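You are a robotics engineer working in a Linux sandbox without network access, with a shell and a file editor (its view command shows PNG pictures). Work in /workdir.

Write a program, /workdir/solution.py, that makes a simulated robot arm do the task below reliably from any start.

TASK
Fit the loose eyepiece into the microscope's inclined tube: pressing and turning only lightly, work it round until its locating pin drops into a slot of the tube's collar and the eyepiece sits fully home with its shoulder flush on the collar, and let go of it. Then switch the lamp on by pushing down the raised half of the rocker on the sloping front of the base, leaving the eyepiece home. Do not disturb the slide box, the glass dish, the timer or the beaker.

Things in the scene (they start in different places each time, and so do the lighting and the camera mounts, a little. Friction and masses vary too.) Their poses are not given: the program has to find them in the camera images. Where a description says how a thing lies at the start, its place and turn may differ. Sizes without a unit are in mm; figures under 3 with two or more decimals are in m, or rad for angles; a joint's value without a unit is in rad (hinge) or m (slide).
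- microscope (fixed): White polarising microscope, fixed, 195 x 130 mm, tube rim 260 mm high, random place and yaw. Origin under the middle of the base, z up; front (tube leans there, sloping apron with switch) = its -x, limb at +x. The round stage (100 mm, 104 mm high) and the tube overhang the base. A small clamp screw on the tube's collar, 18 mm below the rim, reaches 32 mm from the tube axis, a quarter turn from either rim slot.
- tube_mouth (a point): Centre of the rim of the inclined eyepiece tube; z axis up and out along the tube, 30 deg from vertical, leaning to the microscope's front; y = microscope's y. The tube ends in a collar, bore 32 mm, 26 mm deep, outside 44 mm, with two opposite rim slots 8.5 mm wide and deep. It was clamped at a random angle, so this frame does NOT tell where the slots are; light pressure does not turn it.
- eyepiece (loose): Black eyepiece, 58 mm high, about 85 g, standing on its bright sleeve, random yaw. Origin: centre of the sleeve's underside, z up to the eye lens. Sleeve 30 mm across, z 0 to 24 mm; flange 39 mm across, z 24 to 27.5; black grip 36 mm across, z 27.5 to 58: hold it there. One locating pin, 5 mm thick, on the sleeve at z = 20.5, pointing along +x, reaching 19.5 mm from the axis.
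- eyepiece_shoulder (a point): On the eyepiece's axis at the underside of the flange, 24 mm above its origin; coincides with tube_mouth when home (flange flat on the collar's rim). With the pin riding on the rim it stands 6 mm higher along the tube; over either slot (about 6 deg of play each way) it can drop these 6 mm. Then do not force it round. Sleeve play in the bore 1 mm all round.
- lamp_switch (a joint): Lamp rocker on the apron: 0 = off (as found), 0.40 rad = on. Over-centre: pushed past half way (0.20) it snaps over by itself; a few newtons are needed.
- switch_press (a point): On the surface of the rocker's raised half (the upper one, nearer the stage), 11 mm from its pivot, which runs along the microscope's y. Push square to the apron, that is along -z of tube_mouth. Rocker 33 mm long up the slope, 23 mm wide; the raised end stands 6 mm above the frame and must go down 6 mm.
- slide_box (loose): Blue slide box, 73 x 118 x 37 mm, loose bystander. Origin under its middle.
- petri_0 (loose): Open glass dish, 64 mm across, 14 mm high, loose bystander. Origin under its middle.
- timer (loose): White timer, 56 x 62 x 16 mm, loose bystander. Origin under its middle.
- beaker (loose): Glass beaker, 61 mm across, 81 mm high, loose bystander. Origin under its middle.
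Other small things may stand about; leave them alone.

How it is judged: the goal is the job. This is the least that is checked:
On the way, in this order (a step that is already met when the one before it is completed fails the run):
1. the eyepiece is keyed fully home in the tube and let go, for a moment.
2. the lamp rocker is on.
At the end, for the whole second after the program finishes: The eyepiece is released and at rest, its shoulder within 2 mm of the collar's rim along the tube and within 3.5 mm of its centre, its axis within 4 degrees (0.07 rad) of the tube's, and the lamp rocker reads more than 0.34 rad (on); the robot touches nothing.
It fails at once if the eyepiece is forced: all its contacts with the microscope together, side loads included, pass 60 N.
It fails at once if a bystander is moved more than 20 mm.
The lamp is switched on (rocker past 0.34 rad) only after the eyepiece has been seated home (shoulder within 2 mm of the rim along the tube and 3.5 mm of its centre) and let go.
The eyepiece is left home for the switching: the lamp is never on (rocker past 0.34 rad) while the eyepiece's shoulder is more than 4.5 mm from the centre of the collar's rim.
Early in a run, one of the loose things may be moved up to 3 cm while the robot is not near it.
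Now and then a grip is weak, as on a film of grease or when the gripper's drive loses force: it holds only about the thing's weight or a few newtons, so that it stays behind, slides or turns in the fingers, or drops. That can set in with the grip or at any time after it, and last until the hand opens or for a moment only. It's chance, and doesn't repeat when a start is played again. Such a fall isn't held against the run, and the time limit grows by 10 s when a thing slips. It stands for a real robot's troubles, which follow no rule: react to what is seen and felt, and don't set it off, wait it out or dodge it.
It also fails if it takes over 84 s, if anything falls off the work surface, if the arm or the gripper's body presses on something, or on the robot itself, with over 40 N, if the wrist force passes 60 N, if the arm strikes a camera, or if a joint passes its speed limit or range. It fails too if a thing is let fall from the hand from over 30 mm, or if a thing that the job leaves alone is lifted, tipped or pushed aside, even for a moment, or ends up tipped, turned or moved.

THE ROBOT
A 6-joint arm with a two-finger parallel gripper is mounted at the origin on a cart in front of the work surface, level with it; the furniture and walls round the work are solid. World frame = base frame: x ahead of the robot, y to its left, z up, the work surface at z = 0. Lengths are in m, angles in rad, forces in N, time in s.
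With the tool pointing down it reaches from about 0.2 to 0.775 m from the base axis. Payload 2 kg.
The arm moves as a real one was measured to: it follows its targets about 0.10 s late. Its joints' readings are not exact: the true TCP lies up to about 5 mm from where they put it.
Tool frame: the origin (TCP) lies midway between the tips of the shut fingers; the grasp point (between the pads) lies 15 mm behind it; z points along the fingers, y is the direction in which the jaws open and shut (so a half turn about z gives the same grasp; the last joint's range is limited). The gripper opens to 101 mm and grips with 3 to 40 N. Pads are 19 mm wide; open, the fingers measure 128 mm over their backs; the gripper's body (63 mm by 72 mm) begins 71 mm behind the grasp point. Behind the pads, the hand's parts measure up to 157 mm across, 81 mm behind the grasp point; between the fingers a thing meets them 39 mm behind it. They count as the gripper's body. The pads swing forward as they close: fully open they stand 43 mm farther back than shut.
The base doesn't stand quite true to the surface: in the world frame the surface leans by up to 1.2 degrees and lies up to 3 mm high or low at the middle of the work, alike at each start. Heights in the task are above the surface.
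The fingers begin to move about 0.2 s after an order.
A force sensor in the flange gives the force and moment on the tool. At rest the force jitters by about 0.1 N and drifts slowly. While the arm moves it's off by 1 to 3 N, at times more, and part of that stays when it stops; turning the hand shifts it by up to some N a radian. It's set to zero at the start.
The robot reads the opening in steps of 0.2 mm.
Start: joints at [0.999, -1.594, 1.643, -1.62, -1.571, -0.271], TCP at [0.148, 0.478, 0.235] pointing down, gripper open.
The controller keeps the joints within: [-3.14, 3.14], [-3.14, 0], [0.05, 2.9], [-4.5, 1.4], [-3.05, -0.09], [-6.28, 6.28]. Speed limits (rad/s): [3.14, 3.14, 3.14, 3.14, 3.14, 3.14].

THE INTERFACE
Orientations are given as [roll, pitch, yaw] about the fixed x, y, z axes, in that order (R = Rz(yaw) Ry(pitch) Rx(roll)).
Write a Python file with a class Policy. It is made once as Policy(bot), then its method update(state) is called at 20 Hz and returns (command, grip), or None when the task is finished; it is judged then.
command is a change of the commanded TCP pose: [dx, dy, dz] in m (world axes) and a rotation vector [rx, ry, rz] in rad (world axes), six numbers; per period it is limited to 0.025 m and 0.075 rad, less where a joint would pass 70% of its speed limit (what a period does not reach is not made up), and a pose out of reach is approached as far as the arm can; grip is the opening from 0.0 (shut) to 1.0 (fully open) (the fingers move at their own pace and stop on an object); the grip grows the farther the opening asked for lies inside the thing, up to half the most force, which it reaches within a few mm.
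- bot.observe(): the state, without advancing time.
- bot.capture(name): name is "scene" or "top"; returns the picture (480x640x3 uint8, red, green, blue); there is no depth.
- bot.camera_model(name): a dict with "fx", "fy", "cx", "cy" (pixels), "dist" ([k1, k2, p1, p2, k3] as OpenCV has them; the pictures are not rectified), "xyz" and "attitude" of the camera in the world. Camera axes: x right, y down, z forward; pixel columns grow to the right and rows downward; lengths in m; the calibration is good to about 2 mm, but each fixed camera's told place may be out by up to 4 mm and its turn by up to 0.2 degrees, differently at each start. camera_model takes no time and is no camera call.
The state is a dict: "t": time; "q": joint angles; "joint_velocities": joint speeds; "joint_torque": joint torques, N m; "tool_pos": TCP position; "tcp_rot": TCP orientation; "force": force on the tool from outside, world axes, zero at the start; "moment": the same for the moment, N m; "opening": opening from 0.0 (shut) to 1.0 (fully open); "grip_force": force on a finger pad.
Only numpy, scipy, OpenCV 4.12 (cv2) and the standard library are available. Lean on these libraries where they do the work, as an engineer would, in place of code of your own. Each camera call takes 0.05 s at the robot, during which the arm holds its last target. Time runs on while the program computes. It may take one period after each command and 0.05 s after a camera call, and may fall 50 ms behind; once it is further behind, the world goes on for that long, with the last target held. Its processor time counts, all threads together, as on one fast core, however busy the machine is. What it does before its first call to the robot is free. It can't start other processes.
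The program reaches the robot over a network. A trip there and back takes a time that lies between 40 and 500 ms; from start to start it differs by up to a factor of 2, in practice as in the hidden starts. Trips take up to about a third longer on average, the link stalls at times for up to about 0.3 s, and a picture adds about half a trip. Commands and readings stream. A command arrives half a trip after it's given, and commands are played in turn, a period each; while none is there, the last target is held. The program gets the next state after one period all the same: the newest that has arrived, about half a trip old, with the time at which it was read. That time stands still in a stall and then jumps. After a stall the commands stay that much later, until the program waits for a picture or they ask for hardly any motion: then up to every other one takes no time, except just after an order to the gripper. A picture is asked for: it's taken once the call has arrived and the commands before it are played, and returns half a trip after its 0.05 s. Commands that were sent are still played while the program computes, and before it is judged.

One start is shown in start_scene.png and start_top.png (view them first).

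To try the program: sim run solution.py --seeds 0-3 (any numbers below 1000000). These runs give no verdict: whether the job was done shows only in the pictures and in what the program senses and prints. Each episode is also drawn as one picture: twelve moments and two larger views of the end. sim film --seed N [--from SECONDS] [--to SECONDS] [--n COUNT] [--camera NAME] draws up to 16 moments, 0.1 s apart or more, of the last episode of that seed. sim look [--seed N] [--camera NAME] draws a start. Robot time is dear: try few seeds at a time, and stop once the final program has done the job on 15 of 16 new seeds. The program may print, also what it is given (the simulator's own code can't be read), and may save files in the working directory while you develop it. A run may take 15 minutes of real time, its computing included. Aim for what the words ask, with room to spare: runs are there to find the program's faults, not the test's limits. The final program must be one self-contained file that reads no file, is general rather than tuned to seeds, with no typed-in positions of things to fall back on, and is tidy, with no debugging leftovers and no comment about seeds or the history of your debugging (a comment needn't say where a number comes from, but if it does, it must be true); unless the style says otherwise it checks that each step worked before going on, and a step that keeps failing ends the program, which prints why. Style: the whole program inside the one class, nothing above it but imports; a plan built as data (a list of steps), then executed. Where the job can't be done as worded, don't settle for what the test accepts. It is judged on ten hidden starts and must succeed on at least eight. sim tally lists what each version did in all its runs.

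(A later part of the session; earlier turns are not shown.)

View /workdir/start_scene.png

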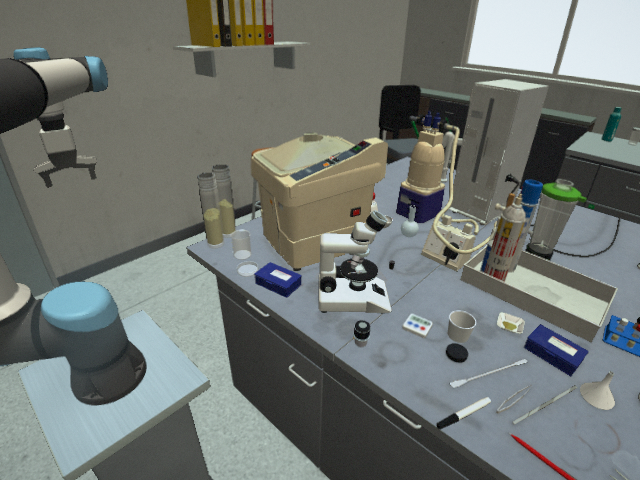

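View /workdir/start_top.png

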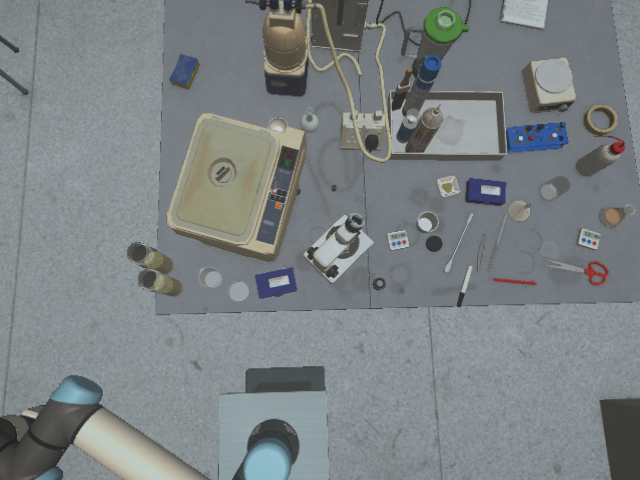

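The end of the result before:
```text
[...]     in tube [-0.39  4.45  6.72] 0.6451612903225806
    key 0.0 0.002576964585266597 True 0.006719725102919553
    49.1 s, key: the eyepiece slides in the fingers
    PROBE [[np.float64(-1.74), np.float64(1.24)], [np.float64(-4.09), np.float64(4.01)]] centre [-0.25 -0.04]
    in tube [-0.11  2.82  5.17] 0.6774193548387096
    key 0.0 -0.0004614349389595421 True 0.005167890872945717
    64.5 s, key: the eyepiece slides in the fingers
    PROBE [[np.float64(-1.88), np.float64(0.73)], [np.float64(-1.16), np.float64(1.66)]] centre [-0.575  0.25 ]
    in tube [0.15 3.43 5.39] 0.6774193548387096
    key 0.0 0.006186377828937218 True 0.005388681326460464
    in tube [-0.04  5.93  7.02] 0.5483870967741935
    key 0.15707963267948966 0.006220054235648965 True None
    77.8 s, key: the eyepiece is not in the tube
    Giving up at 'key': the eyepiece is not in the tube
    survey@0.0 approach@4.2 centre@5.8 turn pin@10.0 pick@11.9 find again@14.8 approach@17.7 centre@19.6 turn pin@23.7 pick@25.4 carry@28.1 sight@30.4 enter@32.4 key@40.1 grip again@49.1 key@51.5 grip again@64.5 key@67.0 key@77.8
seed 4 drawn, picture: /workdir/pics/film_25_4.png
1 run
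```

```bash
cd /workdir/dev; python3 - <<'E'
from show import *
ims=[]
for s in (0,1,3,4):
    P,L,pics=restore(s,'key')
    for l in [l for l in pics if l[1] in('key','let go')][:4]:
        P.state=l[4];v=P.view(l[2],l[3].astype(np.float32))
        ims.append(overlay(P,v,P.held_parts(P.hold,True),P.moved(P.tool_pose()@np.linalg.inv(P.hold),P.shift)) if l[1]=='key' else overlay(P,v,P.eyepiece_parts,P.tube@P.pose(point=[0,0,-.024])))
save('z2',tile(ims,4))
ims=[]
for s in(0,1,2):
    P,L,pics=restore(s,'key')
    for l in pics[0],pics[-1]: ims.append(crop(l[3],P.project(P.cameras['scene'],P.microscope[:3,3]+[0,0,.14]),110,130,2.9))
save('z3',tile(ims,6))
plotlog(4,11,70)
E
```

View /workdir/pics/z2.png

View /workdir/pics/z3.png

View /workdir/pics/z.png

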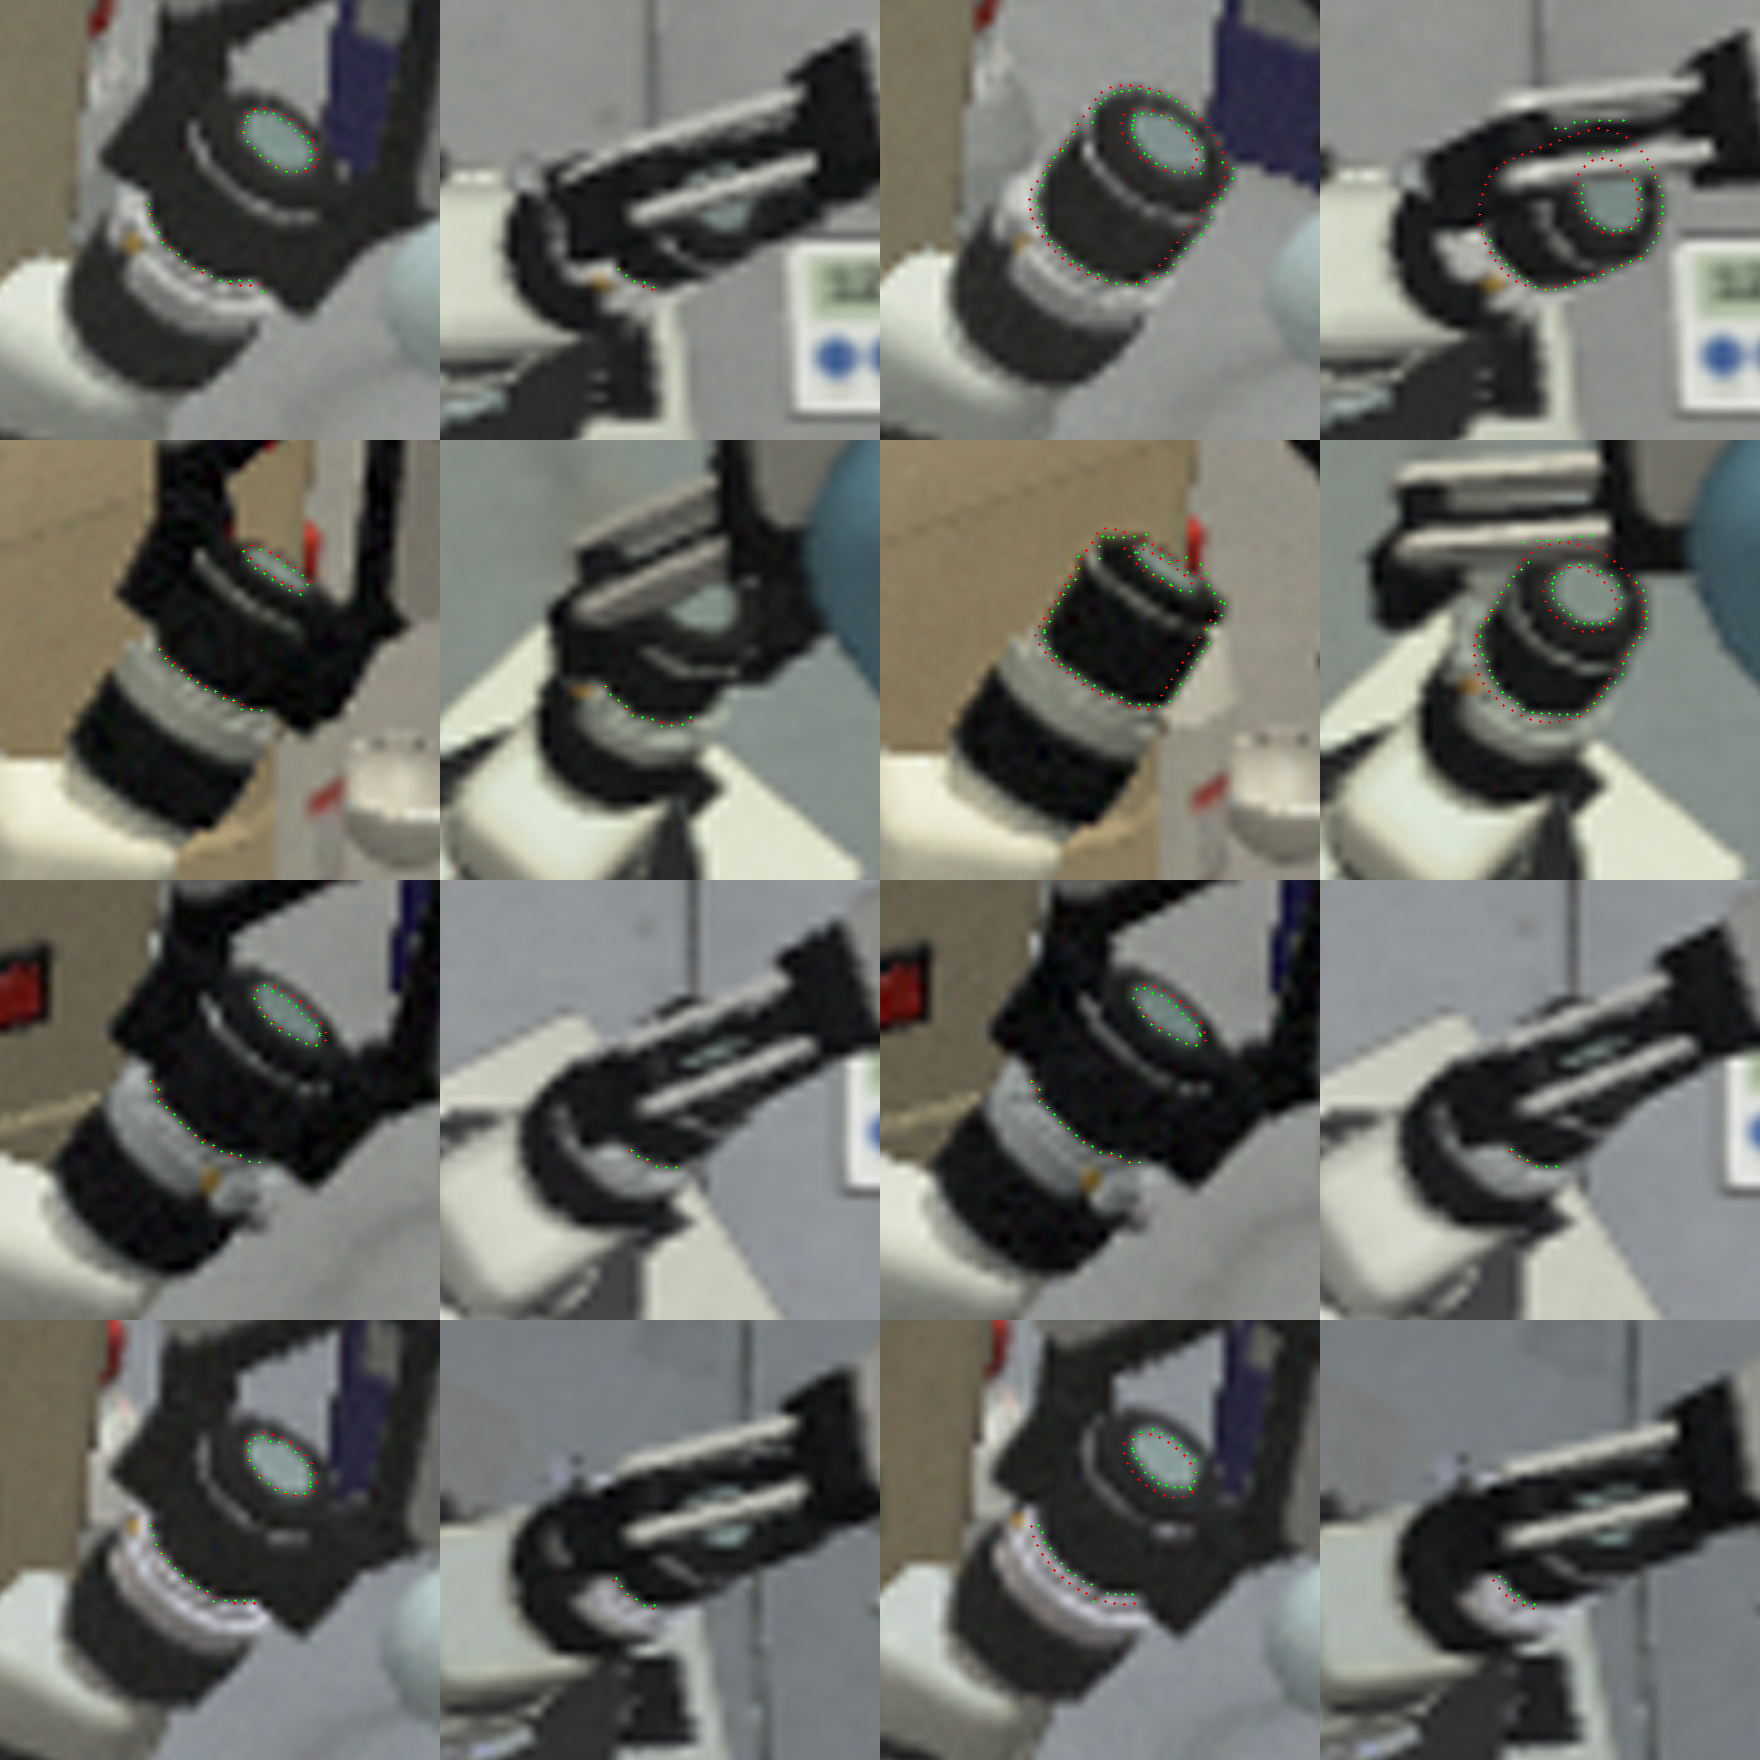

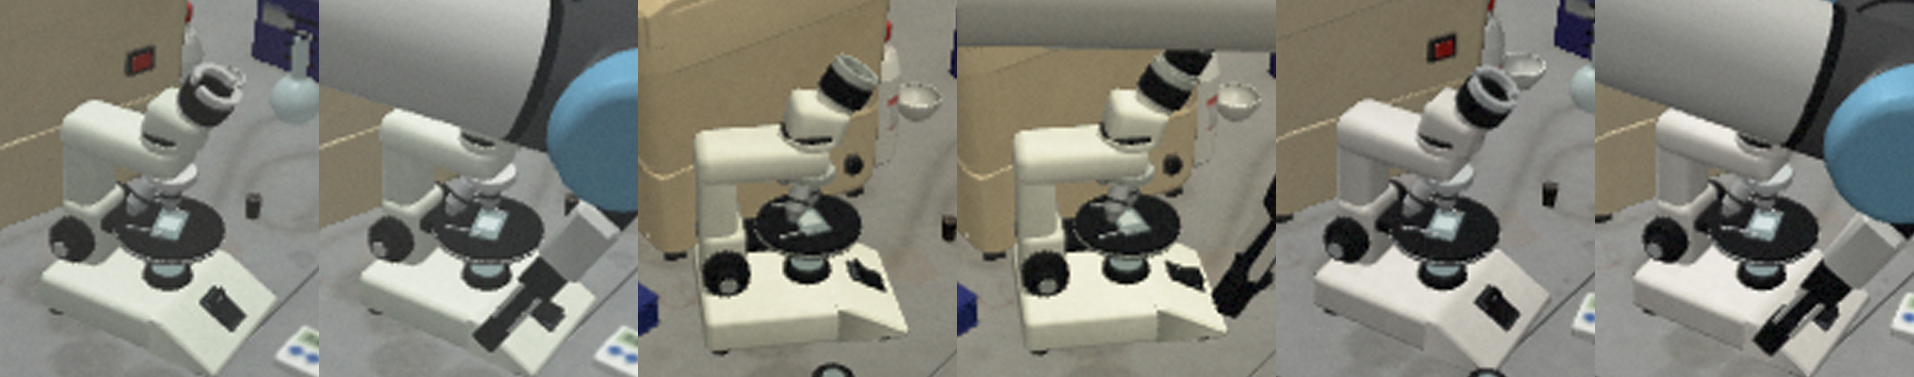

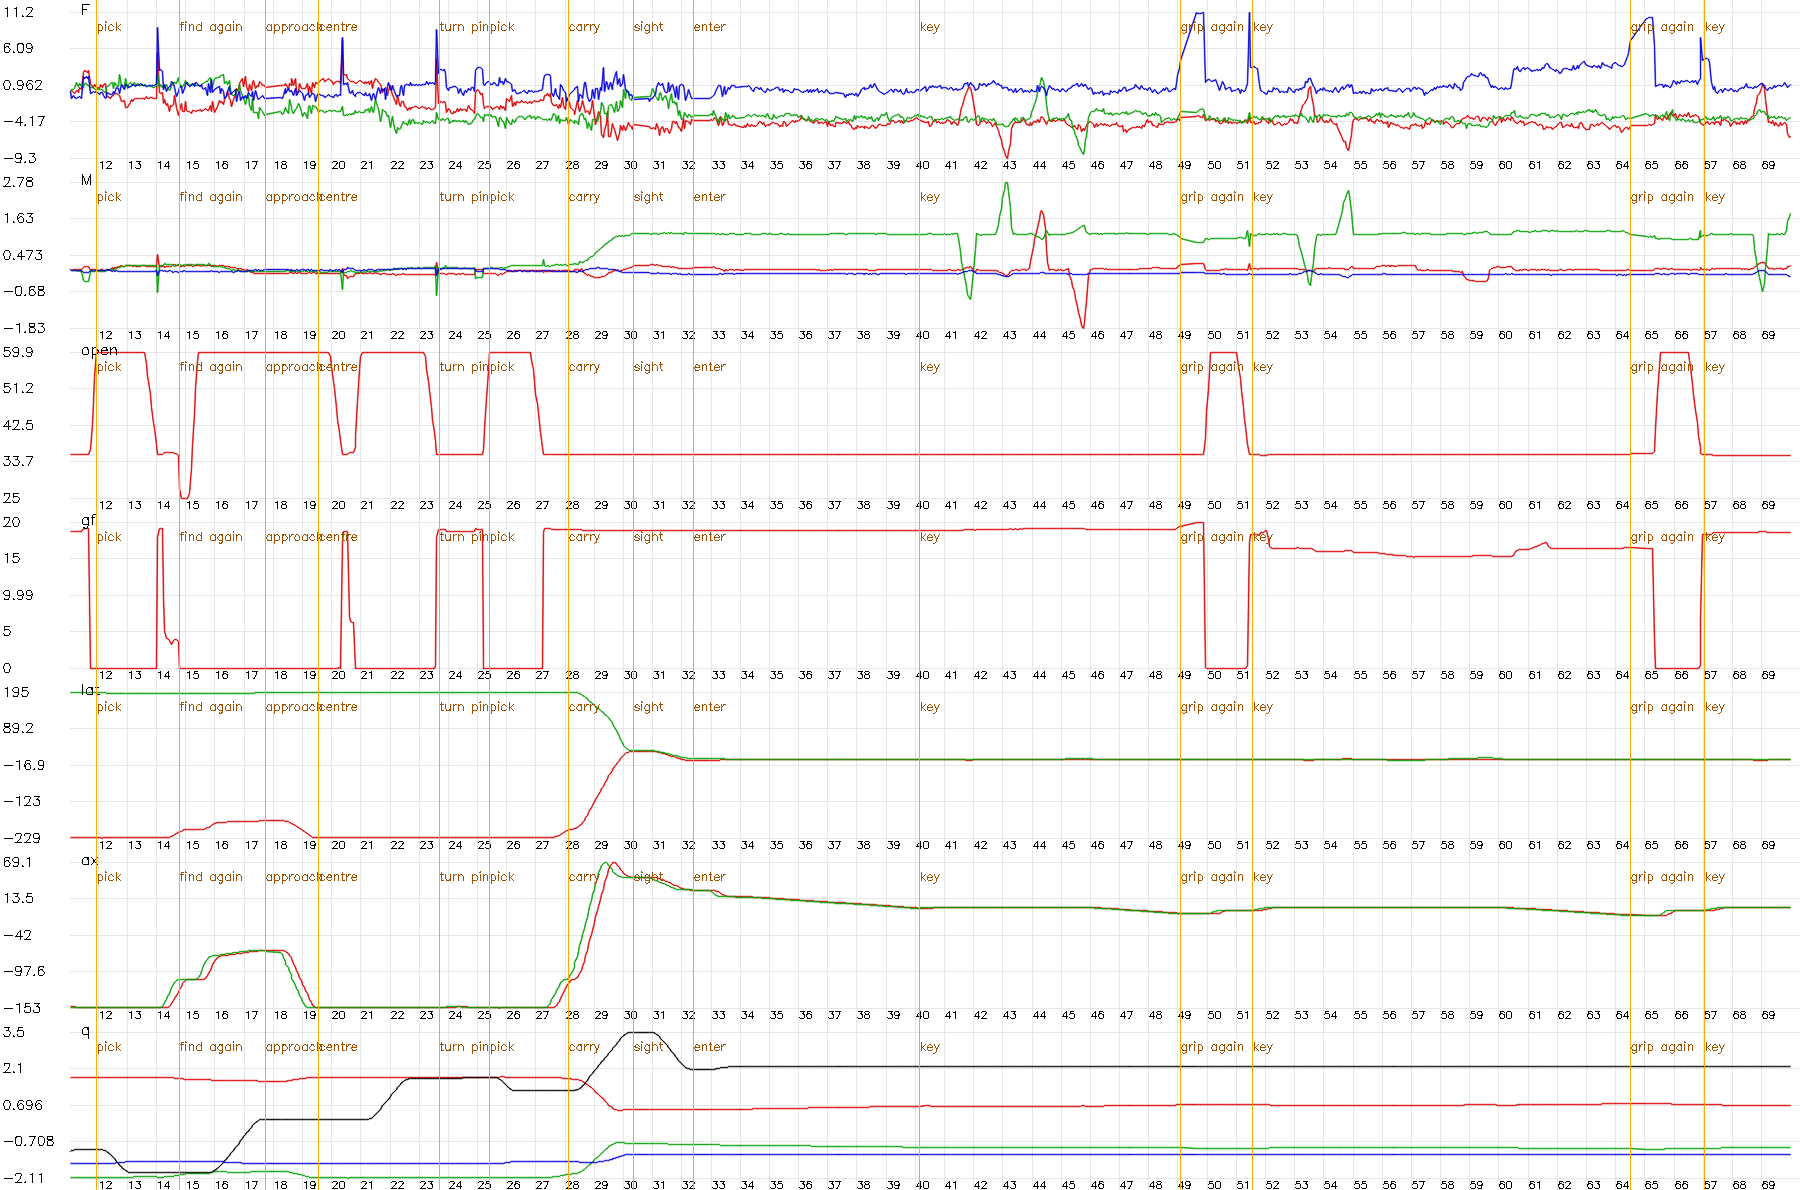

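```bash
cd /workdir; python3 - <<'E'
t=open('solution.py').read()
def rep(a,b,new):
    global t
    i=t.index(a);j=t.index(b,i);t=t[:i]+new+t[j:]
def sub(a,b):
    global t
    assert a in t,a
    t=t.replace(a,b)
sub('''            ("find again", self.find_again, "approach"),
''','''            ("find again", self.find_again, "approach"),
            ("stand up", self.stand_up, "approach"),
''')
sub("        # (name, action, step that follows)\n","        # (name, action, step that follows unless the action returns another)\n")
sub('''                yield from action()
                name = following
''','''                name = (yield from action()) or following
''')
sub("MOUTH = np.array([-0.0527, 0.0, 0.260])","MOUTH = np.array([-0.0535, -0.0001, 0.2604])")
sub("[-0.0720, 0.0, 0.0377]","[-0.0730, 0.0, 0.0390]")
sub("mouth = 1000 * self.MOUTH","mouth = np.array([-52.7, 0, 260])")
sub('''        self.find_eyepiece(views)
''','''        self.find_eyepiece(views)
        self.paint_out_eyepiece()
''')
sub('''            seen, _ = self.fit_in_jaws(view, self.moved(self.standing, lift - self.scene_bias))
''','''            seen = self.fit_in_jaws(view, self.moved(self.standing, lift - self.scene_bias))
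''')
sub("return self.moved(expected, x), quality","return self.moved(expected, x)")
rep("        pin = self.find_pin([(view, self.moved(tool","        if not self.in_reach(self.HOVER)",'''        self.aim_pin(shots)
''')
rep("        clear = self.SHOULDER + 0.004","    def let_go",'''        clear, inside = self.SHOULDER + 0.003, self.SHOULDER - 0.003
        for offset in [np.zeros(2)] + [0.0015 * self.heading(a)[:2] for a in np.arange(6) * np.pi / 3]:
            self.offset = offset
            yield from self.move(self.hand_at(clear), speed=0.03, turn_rate=0.6)
            height, stopped = yield from self.feel(self.hand_at, clear, inside)
            print("enter", offset, height, stopped)
            if not stopped:
                break
            clear = height + 0.0015
            yield from self.move(self.hand_at(clear), speed=0.02, settle=False)
        else:
            raise self.Setback("the sleeve does not find the bore", "back out")
        _, stopped = yield from self.feel(self.hand_at, inside - 0.001, self.PIN_ON_RIM + 0.005, lead=0.002)
        if stopped:
            raise self.Setback("the sleeve sticks in the bore", "back out")

    def key(self):
        """Press lightly, and work the eyepiece round until the pin drops into the slot."""
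        clear = self.PIN_ON_RIM + 0.002
        aim = self.twist
        for angle in np.radians([0, 9, -9, 18, -18, 27, -27, 36, -36]):
            self.twist = aim + angle
            if not self.in_reach(clear):
                continue
            yield from self.move(self.hand_at(clear), speed=0.015, turn_rate=0.4)
            felt, stopped = yield from self.feel(self.hand_at, clear, -0.003)
            self.height = self.height_in_tube(self.held_parts(self.hold, sleeve=False))
            print("key", angle, felt, stopped, self.height)
            if self.height is None:
                raise self.Setback("the eyepiece is not in the tube", "back out")
            if self.height < self.PIN_ON_RIM / 2:
                return
            if not stopped or self.height - felt > 0.003:
                raise self.Setback("the eyepiece slides in the fingers", "grip again")
            clear = felt + 0.0015
            yield from self.move(self.hand_at(clear), speed=0.02, settle=False)
        self.twist = aim
        raise self.Setback("the pin does not find a slot", "back out")

''')
sub('''        height = self.height_in_tube(self.eyepiece_parts)
        if height is None:
            raise self.Setback("the eyepiece has left the tube", "find again")
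        if height >''','''        self.height = self.height_in_tube(self.eyepiece_parts)
        if self.height is None:
            raise self.Setback("the eyepiece has left the tube", "find again")
        if self.height >''')
rep("        over = self.moved(level, 0.017","    def withdraw",'''        over = self.moved(level, 0.016 * up_slope + 0.020 * normal)
        beside = self.reachable(self.moved(over, 0.025 * normal + 0.11 * side))
        self.way_out = [over, beside]
        yield from self.move(beside, over, speed=0.3, settle=False)
        for along in (0.016, 0.012, 0.020):
            def hand(height):
                return self.moved(level, along * up_slope + height * normal)

            yield from self.move(hand(0.015), speed=0.04)
            raised, _ = yield from self.feel(hand, 0.015, -0.006, lead=0.0018, on_pad=True)
            pressed, _ = yield from self.feel(hand, raised - 0.001, raised - 0.009, force=7.0, lead=0.0012)
            yield from self.move(hand(pressed + 0.005), speed=0.04)
            stays, _ = yield from self.feel(hand, pressed + 0.005, pressed + 0.0018, lead=0.0015, on_pad=True)
            yield from self.move(hand(0.015), speed=0.08, settle=False)
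            print("switch", raised, pressed, stays)
            if raised - stays > 0.0035:
                return
        raise self.Setback("the rocker does not stay down", None)

''')
sub('''        self.look("scene")
''','')
rep("        self.hold = self.picked_hold\n","    def put_back",'''        self.hold = self.picked_hold
        yield from self.move(self.hand_at(self.height), speed=0.03)
        yield from self.close(self.SQUEEZE)
        self.require_grip()
        self.holding = True
        self.aim_pin([(self.look(name), self.tool_pose()) for name in self.CAMERAS])

''')
rep("    def put_back","    def swing_to_eyepiece",'''    def put_back(self):
        """Stand the eyepiece where it was picked up."""
        away = self.beside_tube(self.moved(self.target, 0.02 * self.Z))
        hand = self.picked_at @ self.hold
        yield from self.move(away, self.moved(hand, 0.06 * self.Z), speed=0.25, settle=False)
        yield from self.set_down(hand)

    def find_again(self):
        """Look for an eyepiece that got away: in the tube, under the hand, then all over the bench."""
        self.holding = False
        if np.linalg.norm(self.target[:3, 3] - self.tube[:3, 3]) < 0.05:
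            yield from self.open(self.FULL_OPENING)
            if self.height_in_tube(self.eyepiece_parts) is not None:
                return "let go"
        self.grip = self.AROUND / self.FULL_OPENING
        yield from self.wait(0.4)
        if self.target[2, 3] < 0.12:
            yield from self.rise_over_eyepiece()
            if self.track_eyepiece(self.look("scene"), 0.02):
                return "approach"
        above = self.pose(self.target[:3, :3], [*self.target[:2, 3], 0.35])
        aloft = self.level_hand(self.sight_line() + np.pi / 2, 0.5 * self.unit(self.standing[:3, 3]) + 0.32 * self.Z)
        yield from self.move(self.reachable(above), aloft, speed=0.35)
        found = self.find_fallen(self.look("scene"))
        for _ in range(4):
            before, found = found, self.find_fallen(self.look("scene"), found)
            if found is not None and before is not None and np.linalg.norm((found - before)[:3, 3]) < 0.001:
                break
        else:
            raise self.Setback("the eyepiece is not to be seen at rest on the bench", "find again")
        if found[2, 2] < -0.5:
            raise self.Setback("the eyepiece stands on its head", None)
        if found[2, 2] < 0.5:
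            self.lying = found
            return "stand up"
        self.standing = self.pose(point=found[:3, 3])
        hand = self.level_hand(self.sight_line() + np.pi / 2, self.standing[:3, 3])
        yield from self.move(self.moved(hand, 0.28 * self.Z), self.moved(hand, 0.10 * self.Z), speed=0.35)

    def stand_up(self):
        """Lay a fallen eyepiece where there is room, take it at 45 degrees, and spin it upright."""
        grip = (self.lying @ [0, 0, 0.044, 1])[:3]
        along = np.arctan2(self.lying[1, 2], self.lying[0, 2])
        frame = self.pose(self.turn(self.Z, along), grip * [1, 1, 0])
        hand = self.nearer_half_turn(frame @ self.hand_leaning(0.0, 0.022 * self.Z))
        self.grip = 0.052 / self.FULL_OPENING
        yield from self.move(self.moved(hand, 0.30 * self.Z), self.moved(hand, 0.05 * self.Z), speed=0.35,
                             settle=False)
        yield from self.move(self.moved(hand, 0.03 * self.Z), speed=0.1)
        _, stopped = yield from self.feel(self.upright_path(hand), 0.03, 0.001, lead=0.0025)
        if stopped:
            yield from self.move(self.moved(hand, 0.05 * self.Z), settle=False)
            raise self.Setback("there is no room for the fingers beside the fallen eyepiece", "find again")
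        yield from self.close(self.SQUEEZE)
        self.require_grip()

        laid = self.pose(self.turn(self.Z, self.lean_heading()), self.standing[:3, 3])
        angle = self.spin_angle(self.lean_heading() - along)
        route = [self.pose(self.turn(self.Z, angle * f) @ hand[:3, :3],
                           hand[:3, 3] + f * (laid - frame)[:3, 3] + 0.035 * self.Z) for f in (0, 1 / 3, 2 / 3, 1)]
        yield from self.move(*route, self.moved(route[-1], -0.034 * self.Z), speed=0.12, turn_rate=1.8, settle=False)
        yield from self.open(0.052)
        hand = self.nearer_half_turn(laid @ self.hand_leaning(np.pi / 4, [0.006, 0, 0.025]))
        yield from self.move(hand)
        yield from self.close(self.SQUEEZE)
        self.require_grip()

        lying = laid @ self.pose(self.turn(self.Y, np.arccos(self.lying[2, 2])), 0.019 * self.Z)
        hold = np.linalg.inv(lying @ self.pose(point=-0.044 * self.Z)) @ hand
        upright = laid @ self.pose(self.turn(self.Z, np.pi)) @ hold
        raised = self.moved(hand, 0.045 * self.Z)
        halfway = raised @ self.pose(self.turn(self.Z, -np.pi / 2 * np.sign(self.state["q"][5])))
        self.holding = True
        yield from self.move(raised, halfway, self.moved(upright, 0.02 * self.Z), speed=0.12, turn_rate=1.8,
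                             settle=False)
        yield from self.set_down(upright)
        yield from self.open(self.AROUND)
        yield from self.rise_over_eyepiece()

    def set_down(self, hand):
        """Lower the held eyepiece until it stands on the bench, which it does at about this pose."""
        yield from self.move(self.moved(hand, 0.008 * self.Z), speed=0.08)
        yield from self.feel(self.upright_path(hand), 0.008, -0.008, lead=0.0015)
        self.holding = False

    def rise_over_eyepiece(self):
        hand = self.level_hand(self.sight_line() + np.pi / 2, self.standing[:3, 3])
        yield from self.move(self.moved(self.target, 0.04 * self.Z), self.moved(hand, 0.10 * self.Z))

''')
sub('''        angle = self.wrap(self.lean_heading() + self.pin_in_hand - self.pin)
        if abs(self.state["q"][5] - angle) > 4.0:
            angle -= 2 * np.pi * np.sign(angle)
''','''        angle = self.spin_angle(self.lean_heading() + self.pin_in_hand - self.pin)
''')
rep("    def slanted_hold","    def hand_at",'''    def hand_leaning(self, slant, pads):
        """A hand that points down but leans towards +x, the middle of its pads at a point."""
        back = np.array([np.sin(slant), 0.0, np.cos(slant)])
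        return self.pose(np.c_[np.cross(self.Y, -back), self.Y, -back], pads - self.PAD_BEHIND_TCP * back)

    def slanted_hold(self, slant):
        """The hand in the eyepiece's frame, its pads' lowest corner 5 mm clear of the flange."""
        return self.hand_leaning(slant, (0.0325 + 0.015 * np.cos(slant) + 0.0095 * np.sin(slant)) * self.Z)

    def upright_path(self, hand):
        return lambda height: self.moved(hand, height * self.Z)

''')
sub('''        """The hand leans away from the microscope when it picks the eyepiece."""
        away = self.standing[:3, 3] - self.microscope[:3, 3]
''','''        """At the bench the hand leans away from the microscope and towards the robot's base."""
        spot = self.standing[:3, 3]
        away = self.unit(spot - self.microscope[:3, 3]) - 0.7 * self.unit(spot)
''')
sub('''    def nearer_half_turn''','''    def spin_angle(self, angle):
        """The short way to turn the upright hand by this angle, unless that winds the last joint up."""
        angle = self.wrap(angle)
        return angle if abs(self.state["q"][5] - angle) < 4.0 else angle - 2 * np.pi * np.sign(angle)

    def nearer_half_turn''')
sub("def feel(self, hand, start, stop, force=4.0, on_pad=False):","def feel(self, hand, start, stop, force=5.0, lead=0.0009, on_pad=False):")
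sub("The command never leads the last position read by much,","The command is never more than `lead` ahead of the last position read,")
sub(''' so however late the readings
        are, the force stays small. Returns how far it got and whether it was stopped.''',''' so however late the
        readings are, the force stays small. Returns how far it got and whether it was stopped.''')
sub("height < reached - 0.003 or","height < reached - lead - 0.002 or")
sub('''            lead = 0.0009 + max(push, 0) / self.STIFFNESS
            height = min(height - 0.00001, max(height - 0.0002, reached - lead))
''','''            allowed = reached - lead - max(push, 0) / self.STIFFNESS
            height = min(height - 0.00001, max(height - lead / 4, allowed))
''')
rep("    def settle(self):","    def spin(",'''    def settle(self):
        """Wait until the arm rests on its target; make up any travel the controller cut short."""
        goal = self.target
        for _ in range(2):
            for _ in range(35):
                error = np.linalg.inv(goal) @ self.tool_pose()
                distance, angle = np.linalg.norm(error[:3, 3]), Rotation.from_matrix(error[:3, :3]).magnitude()
                if distance < 0.001 and angle < 0.005 and np.abs(self.state["joint_velocities"]).max() < 0.015:
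                    return
                yield from self.command(goal)
            if distance < 0.003 and angle < 0.015:
                return
            self.target = self.tool_pose()
            yield from self.move(goal, speed=0.03, turn_rate=0.3, settle=False)
        raise self.Setback("the arm does not get to its target", None)

''')
sub("plain=True","sleeve=False");sub("plain=False","sleeve=True");sub("if not plain:","if sleeve:")
rep("    def fit_in_hand","    def find_pin",'''    def paint_out_eyepiece(self):
        """Take the eyepiece out of the scene camera's first picture, which serves as the empty bench."""
        corners = self.cylinder(0 * self.Z, self.Z, 0, 62, 24) / 1000 + self.standing[:3, 3] - self.scene_bias
        picture = self.background["scene"].astype(np.uint8)
        hull = cv2.convexHull(self.project(self.cameras["scene"], corners).round().astype(np.int32))
        mask = cv2.fillConvexPoly(np.zeros(picture.shape[:2], np.uint8), hull, 1)
        self.background["scene"] = cv2.inpaint(picture, mask, 3, cv2.INPAINT_TELEA).astype(np.float32)

    def find_fallen(self, view, earlier=None):
        """The eyepiece's pose on the bench, upright or not, or None: new dark spots are tried in turn."""
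        if earlier is not None:
            guesses = [self.moved(earlier, -self.scene_bias)]
        else:
            camera, empty = view["camera"], self.background["scene"].mean(axis=2)
            dark = cv2.morphologyEx((view["grey"] < 0.55 * empty - 5).astype(np.uint8), cv2.MORPH_CLOSE,
                                    np.ones((3, 3)))
            _, _, stats, centres = cv2.connectedComponentsWithStats(dark)
            areas = stats[:, cv2.CC_STAT_AREA]
            guesses = []
            for index in [i for i in np.argsort(-areas) if 40 < areas[i] < 700]:
                ray = self.rays(camera, centres[index])[0]
                spot = camera["xyz"] + ray * (0.022 - camera["xyz"][2]) / ray[2]
                if spot[0] > 0.2 and np.hypot(*spot[:2]) < 0.8 and len(guesses) < 20:
                    guesses.append(self.pose(point=camera["xyz"] - ray * (camera["xyz"][2] - 0.043) / ray[2]
                                             - 0.043 * self.Z))
                    for tip, yaw in [(np.pi, 0)] + [(1.6, a) for a in np.arange(12) * np.pi / 6]:
                        grip = self.pose(self.turn(self.Z, yaw) @ self.turn(self.Y, tip),
                                         [*spot[:2], 0.015 if tip > 2 else 0.019])
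                        guesses.append(grip @ self.pose(point=-0.043 * self.Z))
        best = (0.6, None)
        for guess in guesses:
            def place(x, index):
                grip = (guess @ [0, 0, 0.043, 1])[:3]
                return self.pose(self.turn(self.Z, x[3]), grip + x[:3]) @ self.moved(guess, -grip)

            x, quality = self.fit([view], self.loose_parts, place, [0.01, 0.01, 1e-4, 0.3], ranges=(2, 1.5),
                                  scan=(0.008, 0.008, 0))
            print("fallen", np.round(place(x, 0)[:3, 2:].T.ravel(), 3), round(quality, 2))
            if quality > best[0]:
                best = (quality, self.moved(place(x, 0), self.scene_bias))
        return best[1]

    def fit_in_hand(self, shots):
        """Fit the arm's offset from the cameras and the eyepiece's place between the pads.

        Unless it has clearly slid or turned there, the eyepiece is taken to be as it was picked.
        """
        pads = self.pose(point=0.047 * self.Z)
        picked = [tool @ np.linalg.inv(self.picked_hold) for _, tool in shots]

        def attempt(tilt, spread):
            def slipped(x):
                return pads @ self.pose(self.turn(self.Y, tilt + x[5]), [x[3], 0, x[4]]) @ np.linalg.inv(pads)

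            x, quality = self.fit([view for view, _ in shots],
                                  self.held_parts(np.linalg.inv(slipped(np.zeros(6))) @ self.picked_hold),
                                  lambda x, index: self.moved(picked[index] @ slipped(x), x[:3]),
                                  spread, scan=(0.012, 0.012, 0.012))
            print("in hand", tilt, np.round(x * 1000, 2), quality)
            return quality, x[:3], np.r_[x[3:5], tilt + x[5]], slipped(x)

        loose, firm = [0.004] * 3 + [0.004, 0.008, 0.15], [0.006] * 3 + [0.0003, 0.003, 0.002]
        results = [attempt(0.0, loose)]
        if results[0][0] < 0.75:
            results += [attempt(tilt, loose) for tilt in (-0.6, -0.4, -0.2, 0.2, 0.4, 0.6)]
        quality, self.shift, slip, slipped = max(results, key=lambda result: result[0])
        if np.all(np.abs(slip) < [0.003, 0.007, 0.055]):
            quality, self.shift, _, slipped = attempt(0.0, firm)
        if quality < 0.55:
            self.shift = np.zeros(3)
            raise self.Setback("the eyepiece is not made out between the fingers", "put back")
        self.hold = np.linalg.inv(slipped) @ self.picked_hold

    def aim_pin(self, shots):
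        """Set the twist that puts the pin, as seen in these (view, hand pose) pairs, over a slot."""
        pin = self.find_pin([(view, self.moved(tool @ np.linalg.inv(self.hold), self.shift)) for view, tool in shots])
        if pin is not None:
            print("pin off by", np.degrees(self.wrap(pin - self.pin_in_hand)))
            self.pin_in_hand = pin
        self.twist = self.best_twist + self.wrap(2 * (self.slot - self.pin_in_hand - self.best_twist)) / 2

    def height_in_tube(self, parts):
        """The eyepiece's height in the tube, seen by a camera the arm does not block, or None."""
        joints = self.arm(self.target)[1]
        name = "scene" if self.sight_clearance(self.tube[:3, 3] + 0.02 * self.Z, "scene", joints) > 0.01 else "top"
        middle = np.array([-0.0005, 0, 0.003 - self.SHOULDER])
        x, quality = self.fit([self.look(name)], parts, lambda x, index: self.tube @ self.pose(point=middle + x),
                              [0.0005, 0.0005, 0.01], scan=(0, 0, 0.006))
        print("in tube", name, np.round(1000 * (x + [0, 0, .003]), 2), quality)
        return 0.003 + x[2] if quality > 0.5 else None

''')
sub("_, self.slant, self.twist, stretch, view = min(options)","_, self.slant, self.best_twist, stretch, view = min(options)\n        self.twist = self.best_twist")
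sub('''        self.picked_at = self.pose(''','''        self.twist, self.offset = self.best_twist, np.zeros(2)
        self.picked_at = self.pose(''')
sub("self.pin_in_hand = slot - self.twist","self.pin_wanted = slot - self.twist")
sub("self.lean_heading() + self.pin_in_hand - self.pin","self.lean_heading() + self.pin_wanted - self.pin")
sub("        self.twist, self.offset = self.best_twist, np.zeros(2)\n","        self.twist, self.offset, self.pin_in_hand = self.best_twist, np.zeros(2), self.pin_wanted\n")
sub('''                camera, origin = views[index]["camera"], place(x, index)[:3, 3]
                moved = pixels(x, index, points)[:, None] + self.project(camera, origin + shifts)
''','''                camera, origin = views[index]["camera"], place(x, index)[:3, 3]
                axes = [place(step, index)[:3, 3] - origin for step in np.eye(len(x))[:3]]
                moved = pixels(x, index, points)[:, None] + self.project(camera, origin + shifts @ axes)
''')
sub("begins with a shift in the world, which","begins with a shift, which")
sub('''"black"), self.lens]
''','''"black"), self.lens]
        self.sleeve = [self.solid(self.cylinder(0 * Z, Z, 0, 24, 15), "new"),
                       self.solid(self.cylinder(0 * Z, Z, 19, 27, 17))]
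        self.loose_parts = self.eyepiece_parts + self.sleeve
''')
rep("        if sleeve:\n","    def circle",'''        return parts + self.sleeve if sleeve else parts

''')
sub("self.lens = self.arc(58 * Z, Z, 10,","self.lens = self.arc(58 * Z, Z, 9.6,")
open('solution.py','w').write(t)
E
cd dev; cat > res.py <<'E'
from show import *
import io,contextlib
np.set_printoptions(precision=2,suppress=True,linewidth=170)
truth={0:(-.67,-.16,2.41),1:(-.745,.22,1.52),2:(-.485,-.545,1.22),3:(-.515,-.305,1.15),4:(-.32,-.07,2.58)}
for s in range(5):
    P,L,pics=restore(s,'enter');old=P.hand_at(0.01)
    old=P.moved(old,P.tube[:3,:3]@np.array(truth[s])/1000)
    P.tube=P.microscope@P.pose(P.turn(P.Y,-P.TUBE_LEAN),P.MOUTH);shots=[]
    for l in [l for l in pics if l[1]=='sight'][:4]:
        P.state=l[4];shots.append((P.view(l[2],l[3].astype(np.float32)),P.tool_pose()))
    P.fit_in_hand(shots)
    e=np.linalg.inv(P.tube)@P.moved(old@np.linalg.inv(P.hold),P.shift)@[0,0,.003,1]
    print('ERR',s,e[:3]*1000-[0,0,-11],'slot',np.degrees([P.slot,P.find_slot([P.view(n,P.background[n]) for n in P.CAMERAS])]))
    parts=P.held_parts(P.hold)
    for nm,k in(('lens',6),('arc',7),('sleeve',8)):
        o=[]
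        for v,tool in shots:
            ps=[dict(p,shows=p['shows'] if i==k else None) for i,p in enumerate(parts)];T=P.moved(tool@np.linalg.inv(P.hold),P.shift)
            pt,n,new=P.outline(v,ps,T)
            if len(pt)<3:o.append(0);continue
            uv=P.project(v['camera'],pt@T[:3,:3].T+T[:3,3]);e,w=P.edges(v,uv,n,new,1.5);o.append((((e-uv)*n).sum(1)*w).sum()/(w.sum()+1e-9))
        print('   ',nm,np.array(o))
    for l in [l for l in pics if l[1] in('key','let go','withdraw')]:
        P.look=lambda n:P.view(n,l[3].astype(np.float32));P.target=l[5]
        name="scene" if P.sight_clearance(P.tube[:3,3]+.02*P.Z,'scene',P.arm(P.target)[1])>.01 else 'top'
        if name==l[2]: print(l[1],end=' ');P.height_in_tube(P.held_parts(P.hold,False) if l[1]=='key' else P.eyepiece_parts)
E
python3 res.py
```

```text
in hand 0.0 [-0.79 -5.91 -0.25  2.03  3.83 45.47] 0.8457142857142858
in hand 0.0 [-0.63 -6.66  1.51  0.42  0.69  0.71] 0.8212290502793296
ERR 0 [-0.12  0.14  0.91] slot [54.  52.5]
    lens [ 0.   -0.    0.05  0.  ]
    arc [-0.16 -0.04 -0.07 -0.06]
    sleeve [0.19 0.33 0.45 0.09]
key in tube scene [-0.05 -0.01  3.33] 0.75
let go in tube scene [-0.69 -0.05  0.04] 0.9135802469135802
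withdraw in tube top [-0.02  0.   -0.55] 1.0
in hand 0.0 [ 4.74 -2.89 -1.07 -0.89  0.69  9.57] 0.8166666666666667
in hand 0.0 [ 4.74 -2.05 -3.57 -0.07  3.    0.22] 0.8152173913043478
ERR 1 [-0.32  0.57  0.72] slot [148.5 144. ]
    lens [ 0.   -0.12 -0.18  0.  ]
    arc [-0.04 -0.33  0.06 -0.13]
    sleeve [0.19 0.23 0.1  0.24]
key in tube scene [ 0.02 -0.01 -0.07] 1.0
let go in tube scene [-0.87  0.11 -0.07] 0.8333333333333334
withdraw in tube top [-0.08  0.47  0.87] 1.0
in hand 0.0 [-0.27 -1.17 -0.6   1.   -0.05 13.54] 0.8850574712643678
in hand 0.0 [-0.35 -0.85 -0.88  0.31 -0.08  0.1 ] 0.8850574712643678
ERR 2 [ 0.09 -0.6   0.27] slot [18. 18.]
    lens [ 0.   -0.01  0.04  0.  ]
    arc [-0.02 -0.27 -0.02 -0.13]
    sleeve [0.09 0.31 0.09 0.14]
key in tube scene [-0.01  0.    1.89] 1.0
let go in tube scene [-0.37 -0.08 -0.37] 0.9629629629629629
withdraw in tube top [-0.01  0.02  0.71] 1.0
in hand 0.0 [ 3.22 -1.94 -1.1  -0.06 -0.11  7.31] 0.8571428571428571
in hand 0.0 [ 3.24 -1.62 -1.78 -0.03  0.5   0.14] 0.8571428571428571
ERR 3 [-0.06 -0.19  0.38] slot [108.  106.5]
    lens [ 0.    0.05 -0.03  0.  ]
    arc [-0.   -0.28 -0.06 -0.17]
    sleeve [0.09 0.55 0.09 0.19]
key in tube scene [ 0.03 -0.01 -0.21] 1.0
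key in tube scene [ 0.03 -0.   -0.12] 1.0
key in tube scene [ 0.04 -0.01 -0.19] 1.0
in hand 0.0 [-2.4  -3.45 -0.75  0.38  1.09 33.72] 0.9127906976744186
in hand 0.0 [-2.23 -3.07 -1.51 -0.2   1.41  1.62] 0.9022988505747126
ERR 4 [0.1  0.45 1.53] slot [19.5 19.5]
    lens [0.   0.04 0.11 0.  ]
    arc [-0.12 -0.22 -0.03 -0.17]
    sleeve [0.29 0.13 0.26 0.08]
key in tube scene [ 0.01 -0.    3.43] 1.0
key in tube scene [0.02 0.   3.46] 1.0
key in tube scene [0.02 0.   3.54] 1.0
key in tube scene [0.02 0.   3.47] 1.0
```

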